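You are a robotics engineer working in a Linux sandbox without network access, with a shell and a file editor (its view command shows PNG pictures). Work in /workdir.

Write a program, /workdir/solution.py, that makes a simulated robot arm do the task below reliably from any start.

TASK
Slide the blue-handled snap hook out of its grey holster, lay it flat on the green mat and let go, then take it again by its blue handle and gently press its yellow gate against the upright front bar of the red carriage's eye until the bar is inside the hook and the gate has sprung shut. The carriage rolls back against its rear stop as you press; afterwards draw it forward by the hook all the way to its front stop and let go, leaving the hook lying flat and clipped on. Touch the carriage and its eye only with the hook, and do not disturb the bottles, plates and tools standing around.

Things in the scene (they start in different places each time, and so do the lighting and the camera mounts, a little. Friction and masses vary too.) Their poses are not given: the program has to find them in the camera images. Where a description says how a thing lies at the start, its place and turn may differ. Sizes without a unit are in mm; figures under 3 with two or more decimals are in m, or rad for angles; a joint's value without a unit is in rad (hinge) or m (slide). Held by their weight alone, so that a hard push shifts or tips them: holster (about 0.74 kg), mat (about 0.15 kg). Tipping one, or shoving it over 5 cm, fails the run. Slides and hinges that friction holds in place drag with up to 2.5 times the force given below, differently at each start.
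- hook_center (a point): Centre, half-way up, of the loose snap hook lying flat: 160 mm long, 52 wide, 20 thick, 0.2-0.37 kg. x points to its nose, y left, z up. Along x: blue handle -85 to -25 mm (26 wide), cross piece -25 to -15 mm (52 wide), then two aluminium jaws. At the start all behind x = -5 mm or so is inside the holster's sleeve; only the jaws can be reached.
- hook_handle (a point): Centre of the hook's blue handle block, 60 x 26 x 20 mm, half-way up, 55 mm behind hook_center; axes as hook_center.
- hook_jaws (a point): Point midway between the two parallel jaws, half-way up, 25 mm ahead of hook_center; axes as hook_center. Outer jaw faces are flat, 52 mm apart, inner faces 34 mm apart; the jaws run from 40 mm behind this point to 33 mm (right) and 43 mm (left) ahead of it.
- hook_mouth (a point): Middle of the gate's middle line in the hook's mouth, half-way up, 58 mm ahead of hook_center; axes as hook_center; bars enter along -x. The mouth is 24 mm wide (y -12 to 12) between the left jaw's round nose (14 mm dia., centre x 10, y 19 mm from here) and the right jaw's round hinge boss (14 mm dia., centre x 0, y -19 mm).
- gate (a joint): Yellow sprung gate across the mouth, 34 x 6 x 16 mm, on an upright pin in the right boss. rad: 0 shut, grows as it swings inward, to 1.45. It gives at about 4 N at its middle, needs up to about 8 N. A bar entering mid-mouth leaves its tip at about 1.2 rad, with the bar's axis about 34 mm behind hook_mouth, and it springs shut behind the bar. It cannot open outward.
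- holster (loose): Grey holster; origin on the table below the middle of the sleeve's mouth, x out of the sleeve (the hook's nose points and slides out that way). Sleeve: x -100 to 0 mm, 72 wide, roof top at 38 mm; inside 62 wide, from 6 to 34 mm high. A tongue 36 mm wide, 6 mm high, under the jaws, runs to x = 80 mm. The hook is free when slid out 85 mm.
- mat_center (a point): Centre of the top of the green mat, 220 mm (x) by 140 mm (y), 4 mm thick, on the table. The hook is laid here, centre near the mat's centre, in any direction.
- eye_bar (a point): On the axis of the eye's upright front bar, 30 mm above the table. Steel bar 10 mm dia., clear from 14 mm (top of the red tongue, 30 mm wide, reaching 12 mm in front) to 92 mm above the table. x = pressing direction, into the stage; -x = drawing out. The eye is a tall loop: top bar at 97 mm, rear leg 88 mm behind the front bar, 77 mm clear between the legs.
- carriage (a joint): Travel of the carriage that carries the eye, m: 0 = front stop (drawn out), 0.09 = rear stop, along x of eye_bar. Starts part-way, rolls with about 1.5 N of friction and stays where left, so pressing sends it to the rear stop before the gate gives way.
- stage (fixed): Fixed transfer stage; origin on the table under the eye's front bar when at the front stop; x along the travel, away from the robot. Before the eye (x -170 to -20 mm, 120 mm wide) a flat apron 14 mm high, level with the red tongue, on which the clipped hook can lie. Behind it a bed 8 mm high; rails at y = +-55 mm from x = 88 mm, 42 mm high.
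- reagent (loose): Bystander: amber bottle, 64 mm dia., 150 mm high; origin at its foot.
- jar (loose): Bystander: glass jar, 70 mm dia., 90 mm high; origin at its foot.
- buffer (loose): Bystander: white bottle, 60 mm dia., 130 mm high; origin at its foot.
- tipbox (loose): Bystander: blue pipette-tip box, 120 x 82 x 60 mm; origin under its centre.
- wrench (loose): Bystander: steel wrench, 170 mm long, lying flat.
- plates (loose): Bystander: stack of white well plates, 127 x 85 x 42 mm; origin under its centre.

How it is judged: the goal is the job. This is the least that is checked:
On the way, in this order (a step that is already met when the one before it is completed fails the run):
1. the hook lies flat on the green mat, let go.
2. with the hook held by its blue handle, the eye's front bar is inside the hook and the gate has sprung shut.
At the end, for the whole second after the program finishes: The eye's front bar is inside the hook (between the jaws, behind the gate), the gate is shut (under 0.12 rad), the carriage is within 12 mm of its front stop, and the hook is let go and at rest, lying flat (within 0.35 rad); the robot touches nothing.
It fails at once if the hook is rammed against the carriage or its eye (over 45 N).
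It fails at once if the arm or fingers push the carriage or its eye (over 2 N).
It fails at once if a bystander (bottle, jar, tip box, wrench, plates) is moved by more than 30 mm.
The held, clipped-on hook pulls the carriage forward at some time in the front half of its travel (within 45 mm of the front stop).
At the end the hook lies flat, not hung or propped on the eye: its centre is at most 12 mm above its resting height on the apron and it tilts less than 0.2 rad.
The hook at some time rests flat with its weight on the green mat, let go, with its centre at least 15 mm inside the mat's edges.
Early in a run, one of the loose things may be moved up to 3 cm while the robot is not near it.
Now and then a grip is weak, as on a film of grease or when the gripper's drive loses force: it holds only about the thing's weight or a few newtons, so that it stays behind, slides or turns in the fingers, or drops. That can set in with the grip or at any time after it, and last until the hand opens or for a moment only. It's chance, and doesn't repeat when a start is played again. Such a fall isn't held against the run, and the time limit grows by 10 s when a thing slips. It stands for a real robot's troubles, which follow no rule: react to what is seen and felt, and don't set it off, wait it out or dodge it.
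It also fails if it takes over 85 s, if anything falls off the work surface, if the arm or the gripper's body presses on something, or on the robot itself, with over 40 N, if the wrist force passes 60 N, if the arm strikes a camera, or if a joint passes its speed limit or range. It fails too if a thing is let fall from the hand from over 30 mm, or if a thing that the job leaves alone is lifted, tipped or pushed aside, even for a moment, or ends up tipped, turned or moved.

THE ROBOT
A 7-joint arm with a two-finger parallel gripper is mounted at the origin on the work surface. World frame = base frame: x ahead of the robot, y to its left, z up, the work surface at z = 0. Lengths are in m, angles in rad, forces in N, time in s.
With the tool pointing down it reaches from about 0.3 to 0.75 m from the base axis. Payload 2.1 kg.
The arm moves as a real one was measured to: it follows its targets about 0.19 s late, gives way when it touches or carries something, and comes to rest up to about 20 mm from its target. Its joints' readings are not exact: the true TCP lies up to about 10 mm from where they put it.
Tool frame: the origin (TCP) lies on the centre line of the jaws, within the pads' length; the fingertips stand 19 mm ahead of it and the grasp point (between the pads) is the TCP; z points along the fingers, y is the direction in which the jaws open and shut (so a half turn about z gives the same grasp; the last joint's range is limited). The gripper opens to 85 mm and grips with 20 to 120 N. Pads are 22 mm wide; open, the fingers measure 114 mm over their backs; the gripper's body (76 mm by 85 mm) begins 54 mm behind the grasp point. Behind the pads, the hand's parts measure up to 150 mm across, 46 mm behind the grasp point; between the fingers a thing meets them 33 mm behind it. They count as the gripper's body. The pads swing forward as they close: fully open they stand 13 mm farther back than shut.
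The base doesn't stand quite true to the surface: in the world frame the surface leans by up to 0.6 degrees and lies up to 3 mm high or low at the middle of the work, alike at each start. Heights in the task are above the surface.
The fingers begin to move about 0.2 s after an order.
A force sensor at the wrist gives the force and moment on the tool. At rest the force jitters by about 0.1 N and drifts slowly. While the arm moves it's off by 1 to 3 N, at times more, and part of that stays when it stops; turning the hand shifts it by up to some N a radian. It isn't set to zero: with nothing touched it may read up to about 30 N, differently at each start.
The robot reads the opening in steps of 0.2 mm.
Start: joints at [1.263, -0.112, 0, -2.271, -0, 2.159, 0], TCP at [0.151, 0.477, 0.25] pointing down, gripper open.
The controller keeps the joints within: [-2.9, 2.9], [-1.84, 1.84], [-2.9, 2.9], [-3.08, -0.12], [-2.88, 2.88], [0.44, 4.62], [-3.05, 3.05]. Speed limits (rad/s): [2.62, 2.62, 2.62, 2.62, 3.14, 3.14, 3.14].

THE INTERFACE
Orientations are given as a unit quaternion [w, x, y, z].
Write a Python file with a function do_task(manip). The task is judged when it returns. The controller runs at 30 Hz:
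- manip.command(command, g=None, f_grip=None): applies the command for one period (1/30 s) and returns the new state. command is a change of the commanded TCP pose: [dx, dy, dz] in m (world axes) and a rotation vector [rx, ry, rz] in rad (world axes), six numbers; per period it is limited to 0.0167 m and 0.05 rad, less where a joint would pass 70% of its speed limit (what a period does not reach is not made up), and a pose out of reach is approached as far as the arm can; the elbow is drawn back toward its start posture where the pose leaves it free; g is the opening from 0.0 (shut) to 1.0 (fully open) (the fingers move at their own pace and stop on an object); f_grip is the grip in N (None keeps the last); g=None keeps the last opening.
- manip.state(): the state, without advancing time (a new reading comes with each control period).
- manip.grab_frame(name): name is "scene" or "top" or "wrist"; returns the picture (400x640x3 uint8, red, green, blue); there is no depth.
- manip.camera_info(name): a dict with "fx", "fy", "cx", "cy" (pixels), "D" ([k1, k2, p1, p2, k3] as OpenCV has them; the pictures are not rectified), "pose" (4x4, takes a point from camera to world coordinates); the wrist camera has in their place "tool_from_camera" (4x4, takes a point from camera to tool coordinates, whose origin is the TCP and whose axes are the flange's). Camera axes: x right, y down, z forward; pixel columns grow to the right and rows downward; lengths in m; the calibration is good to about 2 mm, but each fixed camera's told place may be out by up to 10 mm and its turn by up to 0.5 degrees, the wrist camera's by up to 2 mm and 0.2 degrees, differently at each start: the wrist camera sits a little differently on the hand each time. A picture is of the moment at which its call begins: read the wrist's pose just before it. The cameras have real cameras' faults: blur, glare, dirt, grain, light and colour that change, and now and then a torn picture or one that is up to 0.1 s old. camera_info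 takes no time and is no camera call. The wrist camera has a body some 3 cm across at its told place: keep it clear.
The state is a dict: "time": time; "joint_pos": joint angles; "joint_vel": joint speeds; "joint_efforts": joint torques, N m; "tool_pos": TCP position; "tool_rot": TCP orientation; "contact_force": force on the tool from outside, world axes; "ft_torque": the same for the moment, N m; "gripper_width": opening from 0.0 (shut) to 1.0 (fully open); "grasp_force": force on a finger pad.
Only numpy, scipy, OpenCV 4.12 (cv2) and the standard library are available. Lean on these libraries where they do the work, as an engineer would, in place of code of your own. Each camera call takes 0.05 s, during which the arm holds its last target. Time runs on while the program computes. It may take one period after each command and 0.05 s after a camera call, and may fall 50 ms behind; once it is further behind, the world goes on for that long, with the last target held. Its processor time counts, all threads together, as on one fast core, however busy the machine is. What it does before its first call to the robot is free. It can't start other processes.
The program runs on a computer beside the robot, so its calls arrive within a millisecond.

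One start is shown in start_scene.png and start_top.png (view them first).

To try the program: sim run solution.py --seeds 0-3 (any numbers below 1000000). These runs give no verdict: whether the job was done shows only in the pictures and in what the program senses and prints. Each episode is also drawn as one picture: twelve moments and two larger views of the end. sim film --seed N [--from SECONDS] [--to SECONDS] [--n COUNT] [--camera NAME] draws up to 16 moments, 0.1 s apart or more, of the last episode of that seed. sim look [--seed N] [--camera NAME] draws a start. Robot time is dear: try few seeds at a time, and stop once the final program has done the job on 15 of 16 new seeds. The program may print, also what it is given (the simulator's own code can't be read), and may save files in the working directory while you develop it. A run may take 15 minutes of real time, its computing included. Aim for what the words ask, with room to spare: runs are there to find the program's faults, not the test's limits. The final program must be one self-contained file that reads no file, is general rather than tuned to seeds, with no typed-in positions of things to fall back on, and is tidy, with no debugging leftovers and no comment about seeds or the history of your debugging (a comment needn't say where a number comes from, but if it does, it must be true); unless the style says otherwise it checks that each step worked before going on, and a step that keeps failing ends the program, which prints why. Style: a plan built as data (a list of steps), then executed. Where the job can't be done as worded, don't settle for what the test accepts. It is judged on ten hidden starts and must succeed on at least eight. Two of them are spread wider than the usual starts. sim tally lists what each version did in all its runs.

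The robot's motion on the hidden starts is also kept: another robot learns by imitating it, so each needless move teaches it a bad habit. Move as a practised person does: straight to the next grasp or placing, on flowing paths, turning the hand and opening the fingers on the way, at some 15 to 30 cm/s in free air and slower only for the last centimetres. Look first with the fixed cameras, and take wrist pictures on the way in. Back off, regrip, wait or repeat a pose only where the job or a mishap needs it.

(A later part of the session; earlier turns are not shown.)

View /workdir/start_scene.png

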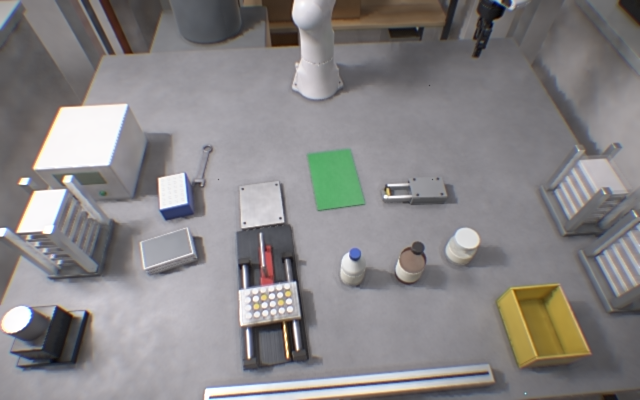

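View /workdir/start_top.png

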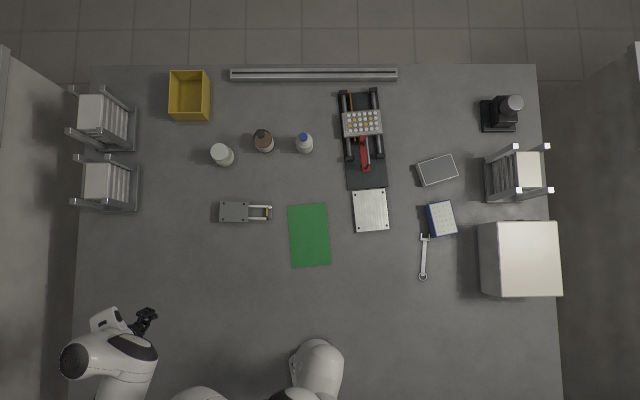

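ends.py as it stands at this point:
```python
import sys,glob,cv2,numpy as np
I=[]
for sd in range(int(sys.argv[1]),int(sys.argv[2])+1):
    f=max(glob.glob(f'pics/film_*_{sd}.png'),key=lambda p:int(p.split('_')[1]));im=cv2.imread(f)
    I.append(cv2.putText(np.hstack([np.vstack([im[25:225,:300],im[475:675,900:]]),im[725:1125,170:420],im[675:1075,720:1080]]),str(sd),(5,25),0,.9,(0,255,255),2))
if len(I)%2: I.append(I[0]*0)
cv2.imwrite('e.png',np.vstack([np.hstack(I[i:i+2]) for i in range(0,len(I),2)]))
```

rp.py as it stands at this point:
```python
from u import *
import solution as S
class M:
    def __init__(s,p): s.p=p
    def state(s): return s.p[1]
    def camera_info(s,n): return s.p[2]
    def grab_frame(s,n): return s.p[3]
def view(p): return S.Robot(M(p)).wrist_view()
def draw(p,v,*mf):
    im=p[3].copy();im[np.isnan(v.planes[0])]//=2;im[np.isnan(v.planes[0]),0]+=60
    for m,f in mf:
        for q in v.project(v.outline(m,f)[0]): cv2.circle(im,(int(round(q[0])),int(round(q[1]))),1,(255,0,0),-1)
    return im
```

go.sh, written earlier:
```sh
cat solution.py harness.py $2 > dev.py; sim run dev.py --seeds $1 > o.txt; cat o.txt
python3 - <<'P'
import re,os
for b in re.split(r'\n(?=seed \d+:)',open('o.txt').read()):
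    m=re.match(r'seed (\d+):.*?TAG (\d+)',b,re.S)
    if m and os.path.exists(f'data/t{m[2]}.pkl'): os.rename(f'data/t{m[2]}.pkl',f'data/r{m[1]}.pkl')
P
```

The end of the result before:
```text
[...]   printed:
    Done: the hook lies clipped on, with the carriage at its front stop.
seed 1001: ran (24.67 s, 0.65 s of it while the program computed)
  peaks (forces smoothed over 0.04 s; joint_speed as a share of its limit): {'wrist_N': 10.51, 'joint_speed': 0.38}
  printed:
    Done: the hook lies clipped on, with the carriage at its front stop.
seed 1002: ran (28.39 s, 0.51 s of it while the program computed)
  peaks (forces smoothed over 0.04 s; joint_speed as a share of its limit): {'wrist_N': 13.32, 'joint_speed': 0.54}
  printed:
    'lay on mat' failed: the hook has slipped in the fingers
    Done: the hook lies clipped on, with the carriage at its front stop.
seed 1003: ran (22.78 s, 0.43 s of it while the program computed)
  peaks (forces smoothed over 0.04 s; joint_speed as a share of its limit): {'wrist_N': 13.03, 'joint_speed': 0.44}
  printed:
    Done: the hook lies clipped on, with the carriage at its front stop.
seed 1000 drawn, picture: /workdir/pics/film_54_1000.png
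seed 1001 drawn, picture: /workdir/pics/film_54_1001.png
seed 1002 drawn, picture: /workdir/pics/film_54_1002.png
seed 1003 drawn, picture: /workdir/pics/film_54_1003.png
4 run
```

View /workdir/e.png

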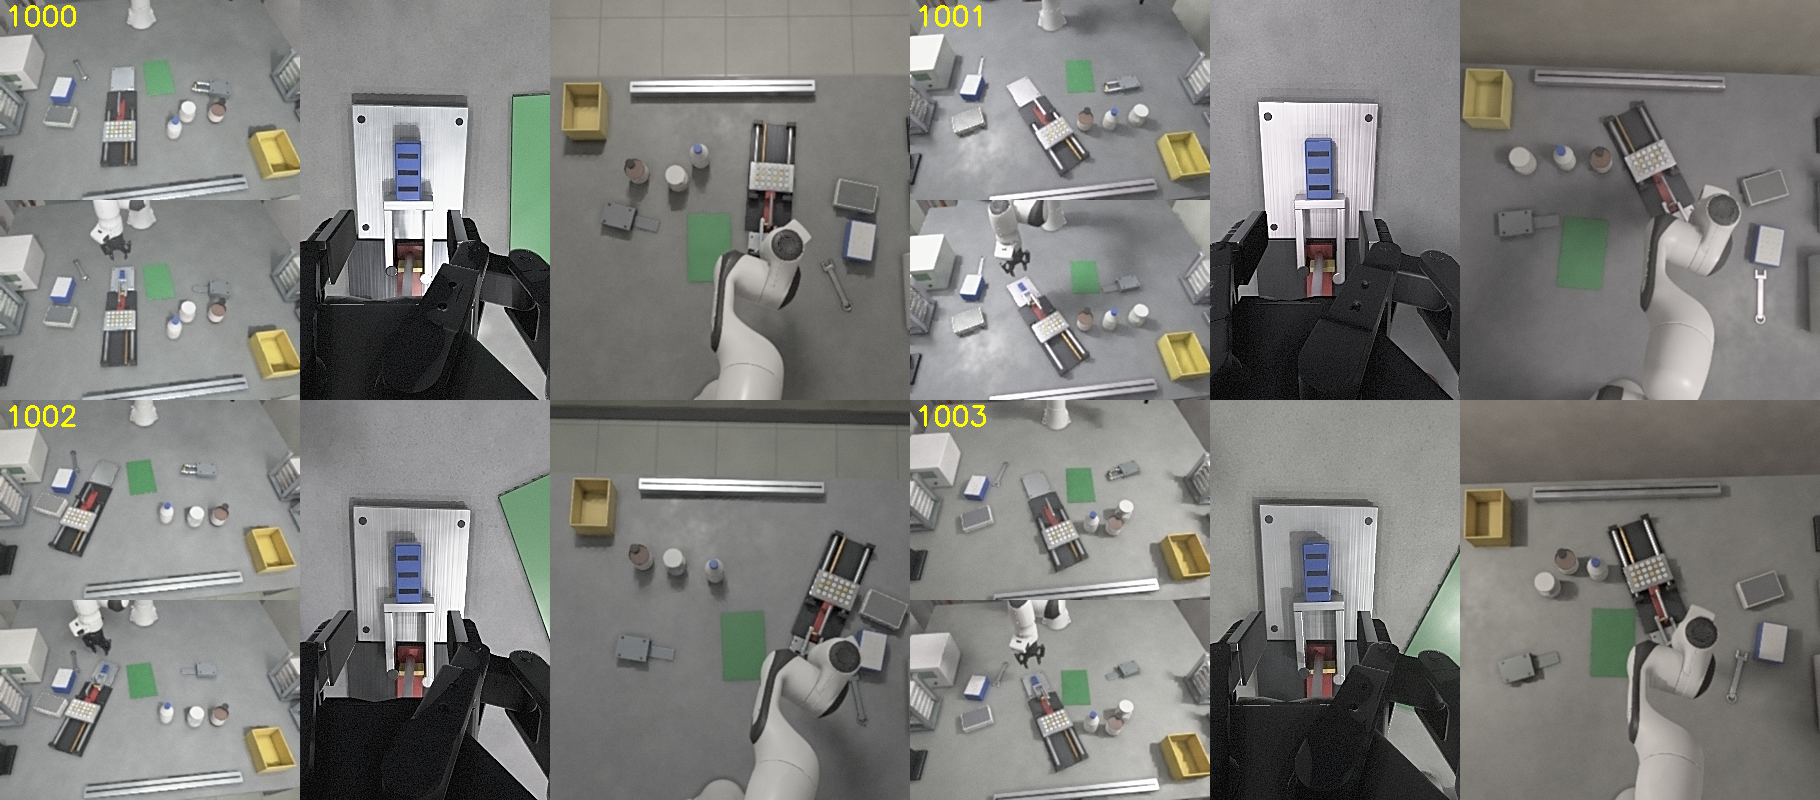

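```bash
cd /workdir; a=$(sim film --seed 1002 --from 5.2 --to 9.6 --n 12 --camera wrist | grep -o '/workdir.*png'); b=$(sim film --seed 1001 --from 0 --to 14 --n 12 --camera scene| grep -o '/workdir.*png'); cp $a m.png; cp $b m2.png
```

View /workdir/m.png

View /workdir/m2.png

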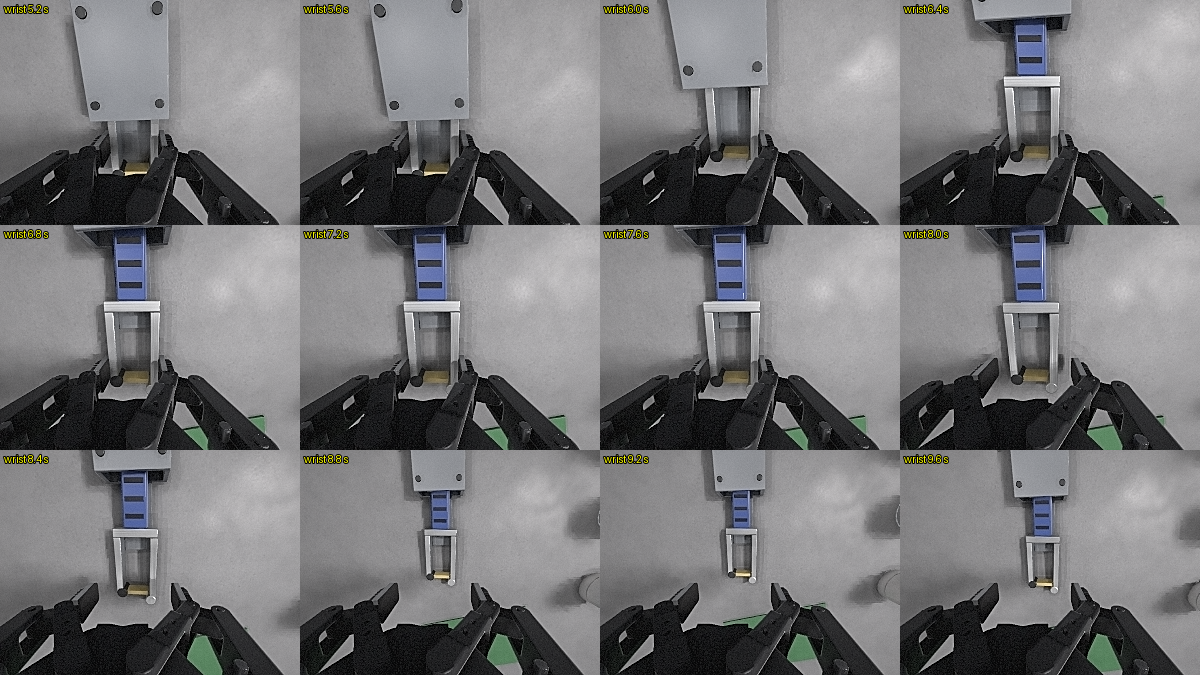

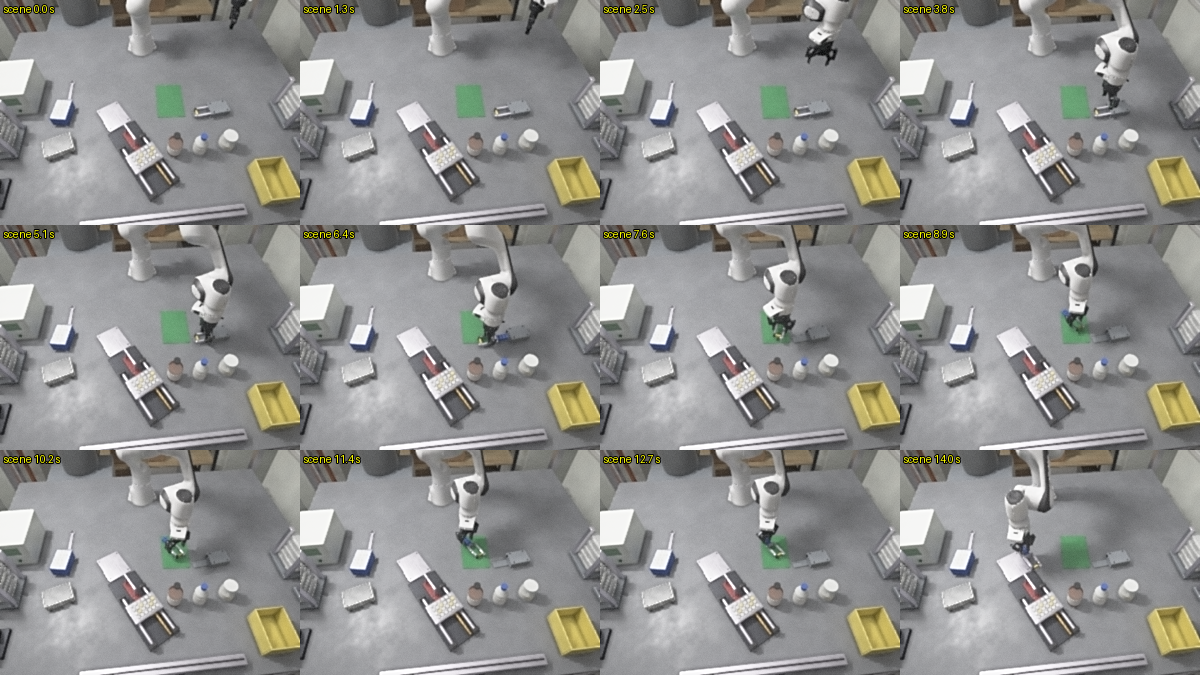

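```bash
cd /workdir; sim run solution.py --seeds 1004-1009 | grep -v drawn; python3 ends.py 1004 1009
```

View /workdir/e.png

```text
seed 1004: ran (38.08 s, 0.42 s of it while the program computed)
  peaks (forces smoothed over 0.04 s; joint_speed as a share of its limit): {'wrist_N': 11.67, 'joint_speed': 0.48}
  printed:
    'clip on' failed: the wrist camera did not find the stage
    'clip on' failed: the hook has slipped in the fingers
    Done: the hook lies clipped on, with the carriage at its front stop.
seed 1005: ran (29.6 s, 0.62 s of it while the program computed)
  peaks (forces smoothed over 0.04 s; joint_speed as a share of its limit): {'wrist_N': 11.02, 'joint_speed': 0.49}
  printed:
    'clip on' failed: the hook has slipped in the fingers
    Done: the hook lies clipped on, with the carriage at its front stop.
seed 1006: ran (28.44 s, 0.53 s of it while the program computed)
  peaks (forces smoothed over 0.04 s; joint_speed as a share of its limit): {'wrist_N': 11.69, 'joint_speed': 0.4}
  printed:
    'clip on' failed: the hook is not between the fingers
    Done: the hook lies clipped on, with the carriage at its front stop.
seed 1007: ran (22.99 s, 0.49 s of it while the program computed)
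  peaks (forces smoothed over 0.04 s; joint_speed as a share of its limit): {'wrist_N': 11.19, 'joint_speed': 0.58}
  printed:
    Done: the hook lies clipped on, with the carriage at its front stop.
seed 1008: ran (24.41 s, 0.69 s of it while the program computed)
  peaks (forces smoothed over 0.04 s; joint_speed as a share of its limit): {'wrist_N': 10.05, 'joint_speed': 0.41}
  printed:
    Done: the hook lies clipped on, with the carriage at its front stop.
seed 1009: ran (23.36 s, 0.51 s of it while the program computed)
  peaks (forces smoothed over 0.04 s; joint_speed as a share of its limit): {'wrist_N': 10.84, 'joint_speed': 0.45}
  printed:
    Done: the hook lies clipped on, with the carriage at its front stop.
6 run
```

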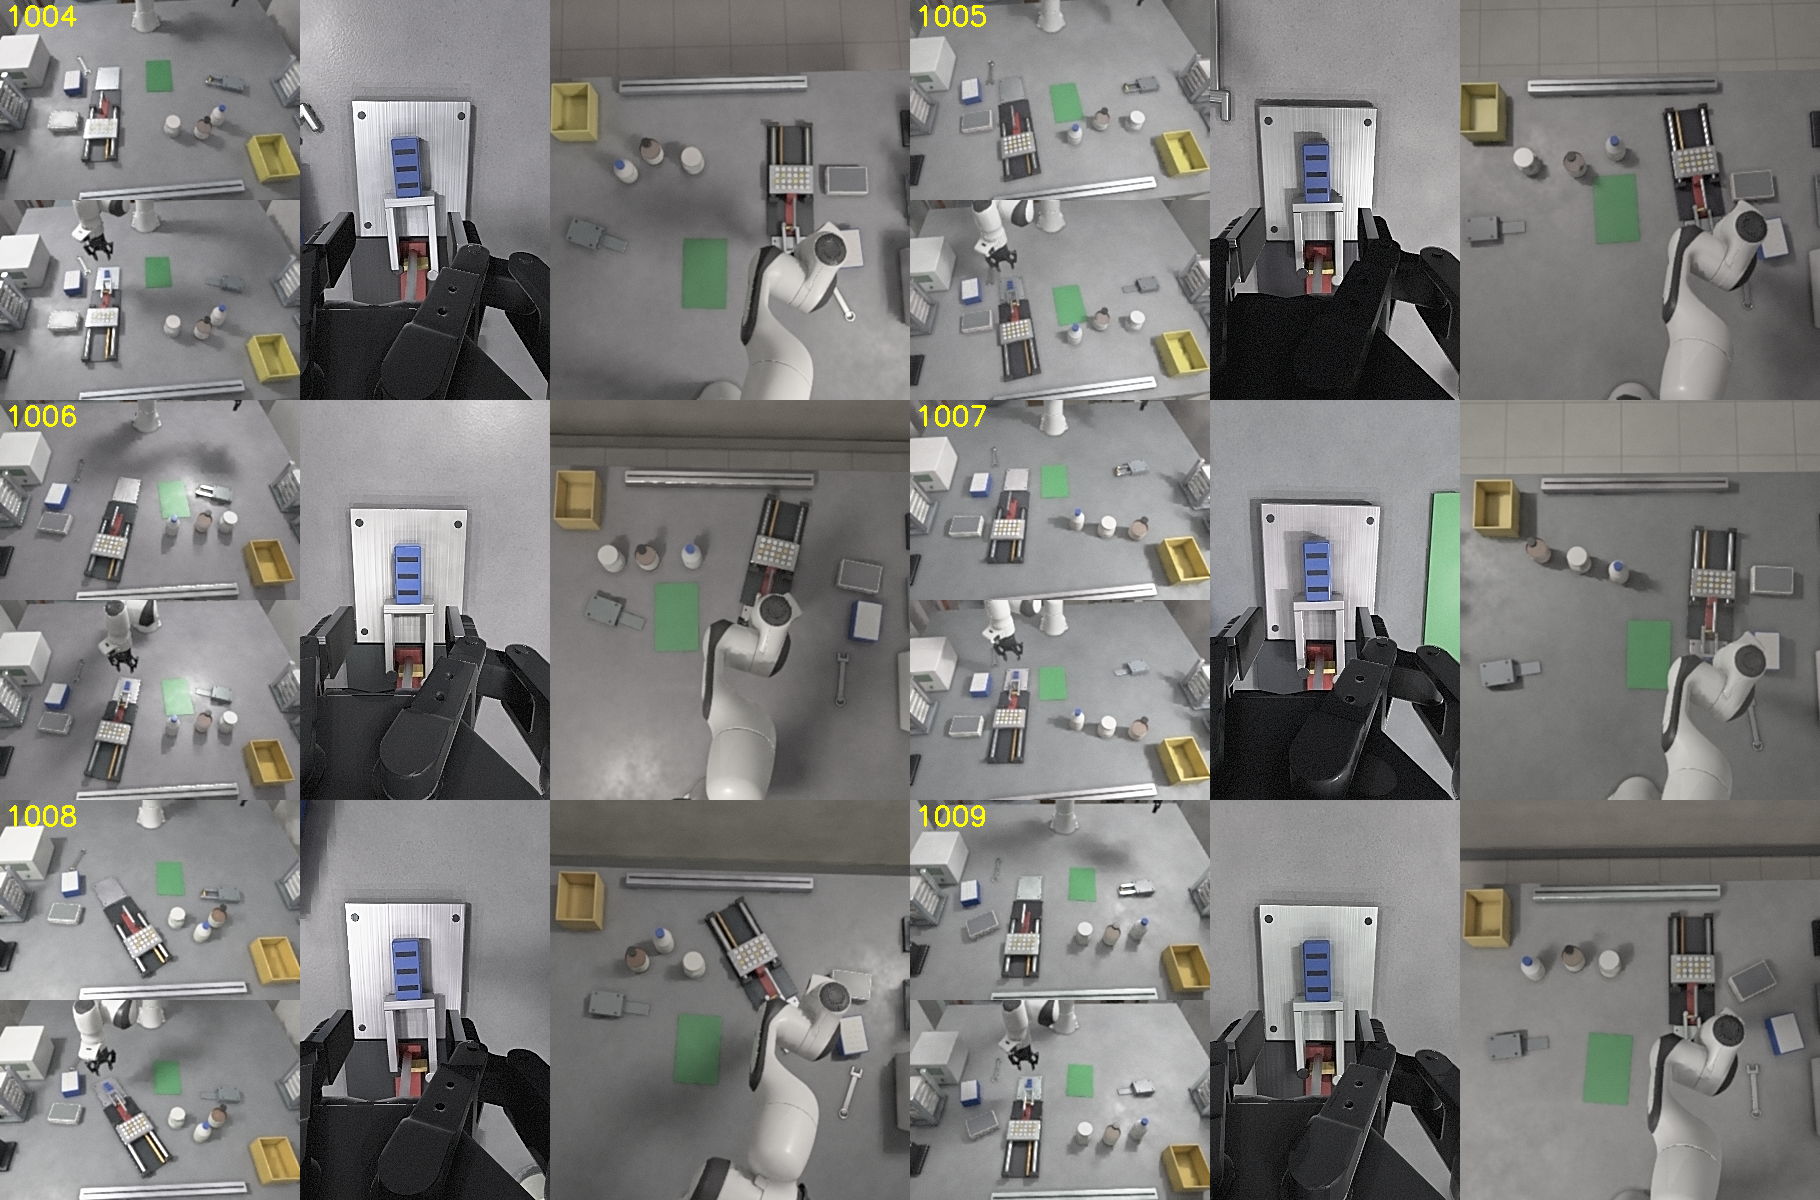

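```bash
cd /workdir; a=$(sim film --seed 1005 --from 11.5 --to 18.1 --n 12 --camera wrist | grep -o '/workdir.*png'); b=$(sim film --seed 1006 --from 11.3 --to 15.7 --n 12 --camera wrist| grep -o '/workdir.*png'); python3 -c "
import cv2,numpy as np;cv2.imwrite('m2.png',np.vstack([cv2.imread('$a'),cv2.imread('$b')]))"; sed -i 's/cat solution.py/cat solution_dbg.py/' go.sh; bash go.sh 1004-1006; python3 summ.py 1004 1005 1006; python3 - <<'E'
from rp import *
np.set_printoptions(precision=1)
I=[]
log,pics,fits,dbg=load(1004)
P=[p for p in pics if p[4]=='clip on' and p[0]=='wrist'][6:18]
for p in P:
    v=view(p);f,sc=v.search(S.APRON,[p[5]['stage']],S.grid(S.span(.027,.003),S.span(.027,.003),S.span(.005,.005),S.span(.03,.03)),True)
    if f is None: f=p[5]['stage']
    print(round(p[1]['time'],2),round(sc,2),v.scores(S.APRON_SCREWS,f[None]).round(2)[0],f*[1e3,1e3,1e3,57],p[5]['stage']*[1e3,1e3,1e3,57]);I.append(draw(p,v,(S.APRON,f))[:340,100:540])
cv2.imwrite('m.png',np.vstack([np.hstack(I[i:i+4]) for i in range(0,12,4)])[...,::-1])
E
```

View /workdir/m2.png

View /workdir/m.png

```text
seed 1004: ran (32.26 s, 0.86 s of it while the program computed)
  peaks (forces smoothed over 0.04 s; joint_speed as a share of its limit): {'wrist_N': 24.19, 'joint_speed': 0.48}
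  printed:
    [0.0 survey] [0.6 take by jaws] [5.5 lay on mat] [10.3 take by handle] [12.7 clip on] 'clip on' failed: the wrist camera did not find the stage
    [19.1 take by handle] [20.9 clip on] [25.4 draw forward] [28.1 lay on apron] [29.4 withdraw] Done: the hook lies clipped on, with the carriage at its front stop.
    TAG 36709222
seed 1005: ran (23.52 s, 0.89 s of it while the program computed)
  peaks (forces smoothed over 0.04 s; joint_speed as a share of its limit): {'wrist_N': 9.87, 'joint_speed': 0.48}
  printed:
    [0.0 survey] [0.7 take by jaws] [5.3 lay on mat] [9.5 take by handle] [12.0 clip on] [17.0 draw forward] [19.7 lay on apron] [20.7 withdraw] Done: the hook lies clipped on, with the carriage at its front stop.
    TAG 37561091
seed 1006: ran (23.99 s, 0.82 s of it while the program computed)
  peaks (forces smoothed over 0.04 s; joint_speed as a share of its limit): {'wrist_N': 11.56, 'joint_speed': 0.41}
  printed:
    [0.0 survey] [0.7 take by jaws] [5.5 lay on mat] [9.7 take by handle] [12.1 clip on] [17.3 draw forward] [20.2 lay on apron] [21.2 withdraw] Done: the hook lies clipped on, with the carriage at its front stop.
    TAG 36680677
seed 1004 drawn, picture: /workdir/pics/film_63_1004.png
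seed 1005 drawn, picture: /workdir/pics/film_63_1005.png
seed 1006 drawn, picture: /workdir/pics/film_63_1006.png
3 run
== seed 1004
 F y jaws:[3 3 2] on mat:[ 3  3 13] handle:[2 1 2] lip on:[6 3 6] orward:[8 2 1]  apron:[9 1 8] thdraw:[1 2 1]
  jaw 9 sc 0.57 held0 [16.6  0.  11.8] med [18.7  1.4 13.   0.3] min [18.5  1.  11.3 -0.3] max [18.8  1.6 13.5  0.8]
  hnd 41 sc 0.57 held0 [-53.2   0.   12.1] med [-55.    0.8  12.4   2.1] min [-56.9   0.2   8.4   1.1] max [-52.2   1.3  14.5   3.7]
  stage 22 first [-0.2  1.1 -0.5  0.1] [ 0.1  0.8 -0.4 -0. ] [ 0.3  1.   0.4 -0.1] nholster 5
  depth 52 mouth y -2.5..4.9 zmin 23 end [(array([ 51.9,  -3.2, -27.6, -50.4]), array([0.]))]
== seed 1005
 F y jaws:[2 2 2] on mat:[2 2 6] handle:[2 1 2] lip on:[5 3 3] orward:[8 1 2]  apron:[9 2 6] thdraw:[1 1 1]
  jaw 8 sc 0.60 held0 [17.6  0.  12. ] med [20.1  0.4 13.2 -0.6] min [19.9  0.3 11.7 -1. ] max [20.2  0.5 13.7 -0.3]
  hnd 32 sc 0.57 held0 [-53.4   0.   14.6] med [-56.3   1.2  20.1   0.2] min [-57.6   0.4  15.5  -0.6] max [-55.1   1.7  22.4   1.3]
  stage 31 first [7.2 5.5 3.6 1.4] [ 5.   2.2  5.7 -0.5] [3.1 3.3 2.6 0.3] nholster 5
  depth 51 mouth y -0.1..4.0 zmin 27 end [(array([ 51.8,  -2.9, -29.9, -24.3]), array([-0.]))]
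== seed 1006
 F y jaws:[4 3 2] on mat:[3 2 6] handle:[1 1 9] lip on:[7 3 4] orward:[8 1 1]  apron:[10  1 10] thdraw:[1 1 2]
  jaw 9 sc 0.57 held0 [16.3  0.  11.9] med [17.6  1.1 12.7 -0.4] min [17.5  0.8 11.5 -1. ] max [17.7  1.3 13.5 -0.1]
  hnd 34 sc 0.57 held0 [-53.5   0.   14.8] med [-54.6   2.2  18.8   1. ] min [-55.5   1.2  15.3   0.3] max [-52.6   2.9  20.4   1.8]
  stage 32 first [5.7 5.2 4.  0.6] [4.6 3.4 2.5 0.5] [3.5 2.5 0.8 0.5] nholster 5
  depth 50 mouth y -1.1..3.6 zmin 26 end [(array([ 52.7,  -4.6, -30.4, -39. ]), array([0.]))]
14.27 0.22 0.32 [ 539.7 -231.9    7.3    0.1] [ 532.6 -237.6    1.3   -2.3]
14.52 0.27 0.37 [ 538.7 -233.5    5.7    0.2] [ 532.6 -237.6    1.3   -2.3]
14.77 0.26 0.36 [ 537.5 -237.1    3.6   -0.6] [ 532.6 -237.6    1.3   -2.3]
15.02 0.25 0.37 [ 537.1 -237.     2.6   -0.4] [ 532.6 -237.6    1.3   -2.3]
15.27 0.26 0.32 [ 536.7 -238.8    4.1   -0.9] [ 532.6 -237.6    1.3   -2.3]
15.52 0.23 0.22 [ 536.5 -239.2    4.4   -0.9] [ 532.6 -237.6    1.3   -2.3]
15.77 0.26 0.22 [ 536.5 -239.7    4.3   -1. ] [ 532.6 -237.6    1.3   -2.3]
16.02 0.33 0.24 [ 536.6 -240.2    4.4   -1. ] [ 532.6 -237.6    1.3   -2.3]
19.03 0.5 0.57 [ 535.5 -243.     2.6   -1. ] [ 532.6 -237.6    1.3   -2.3]
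21.72 0.54 0.78 [ 535.5 -240.1    3.3   -0.8] [ 532.6 -237.6    1.3   -2.3]
21.97 0.61 0.78 [ 535.8 -240.5    3.3   -0.9] [ 535.5 -240.2    3.2   -0.8]
22.22 0.34 0.27 [ 536.1 -240.3    4.1   -1. ] [ 535.7 -240.3    3.2   -0.8]
```

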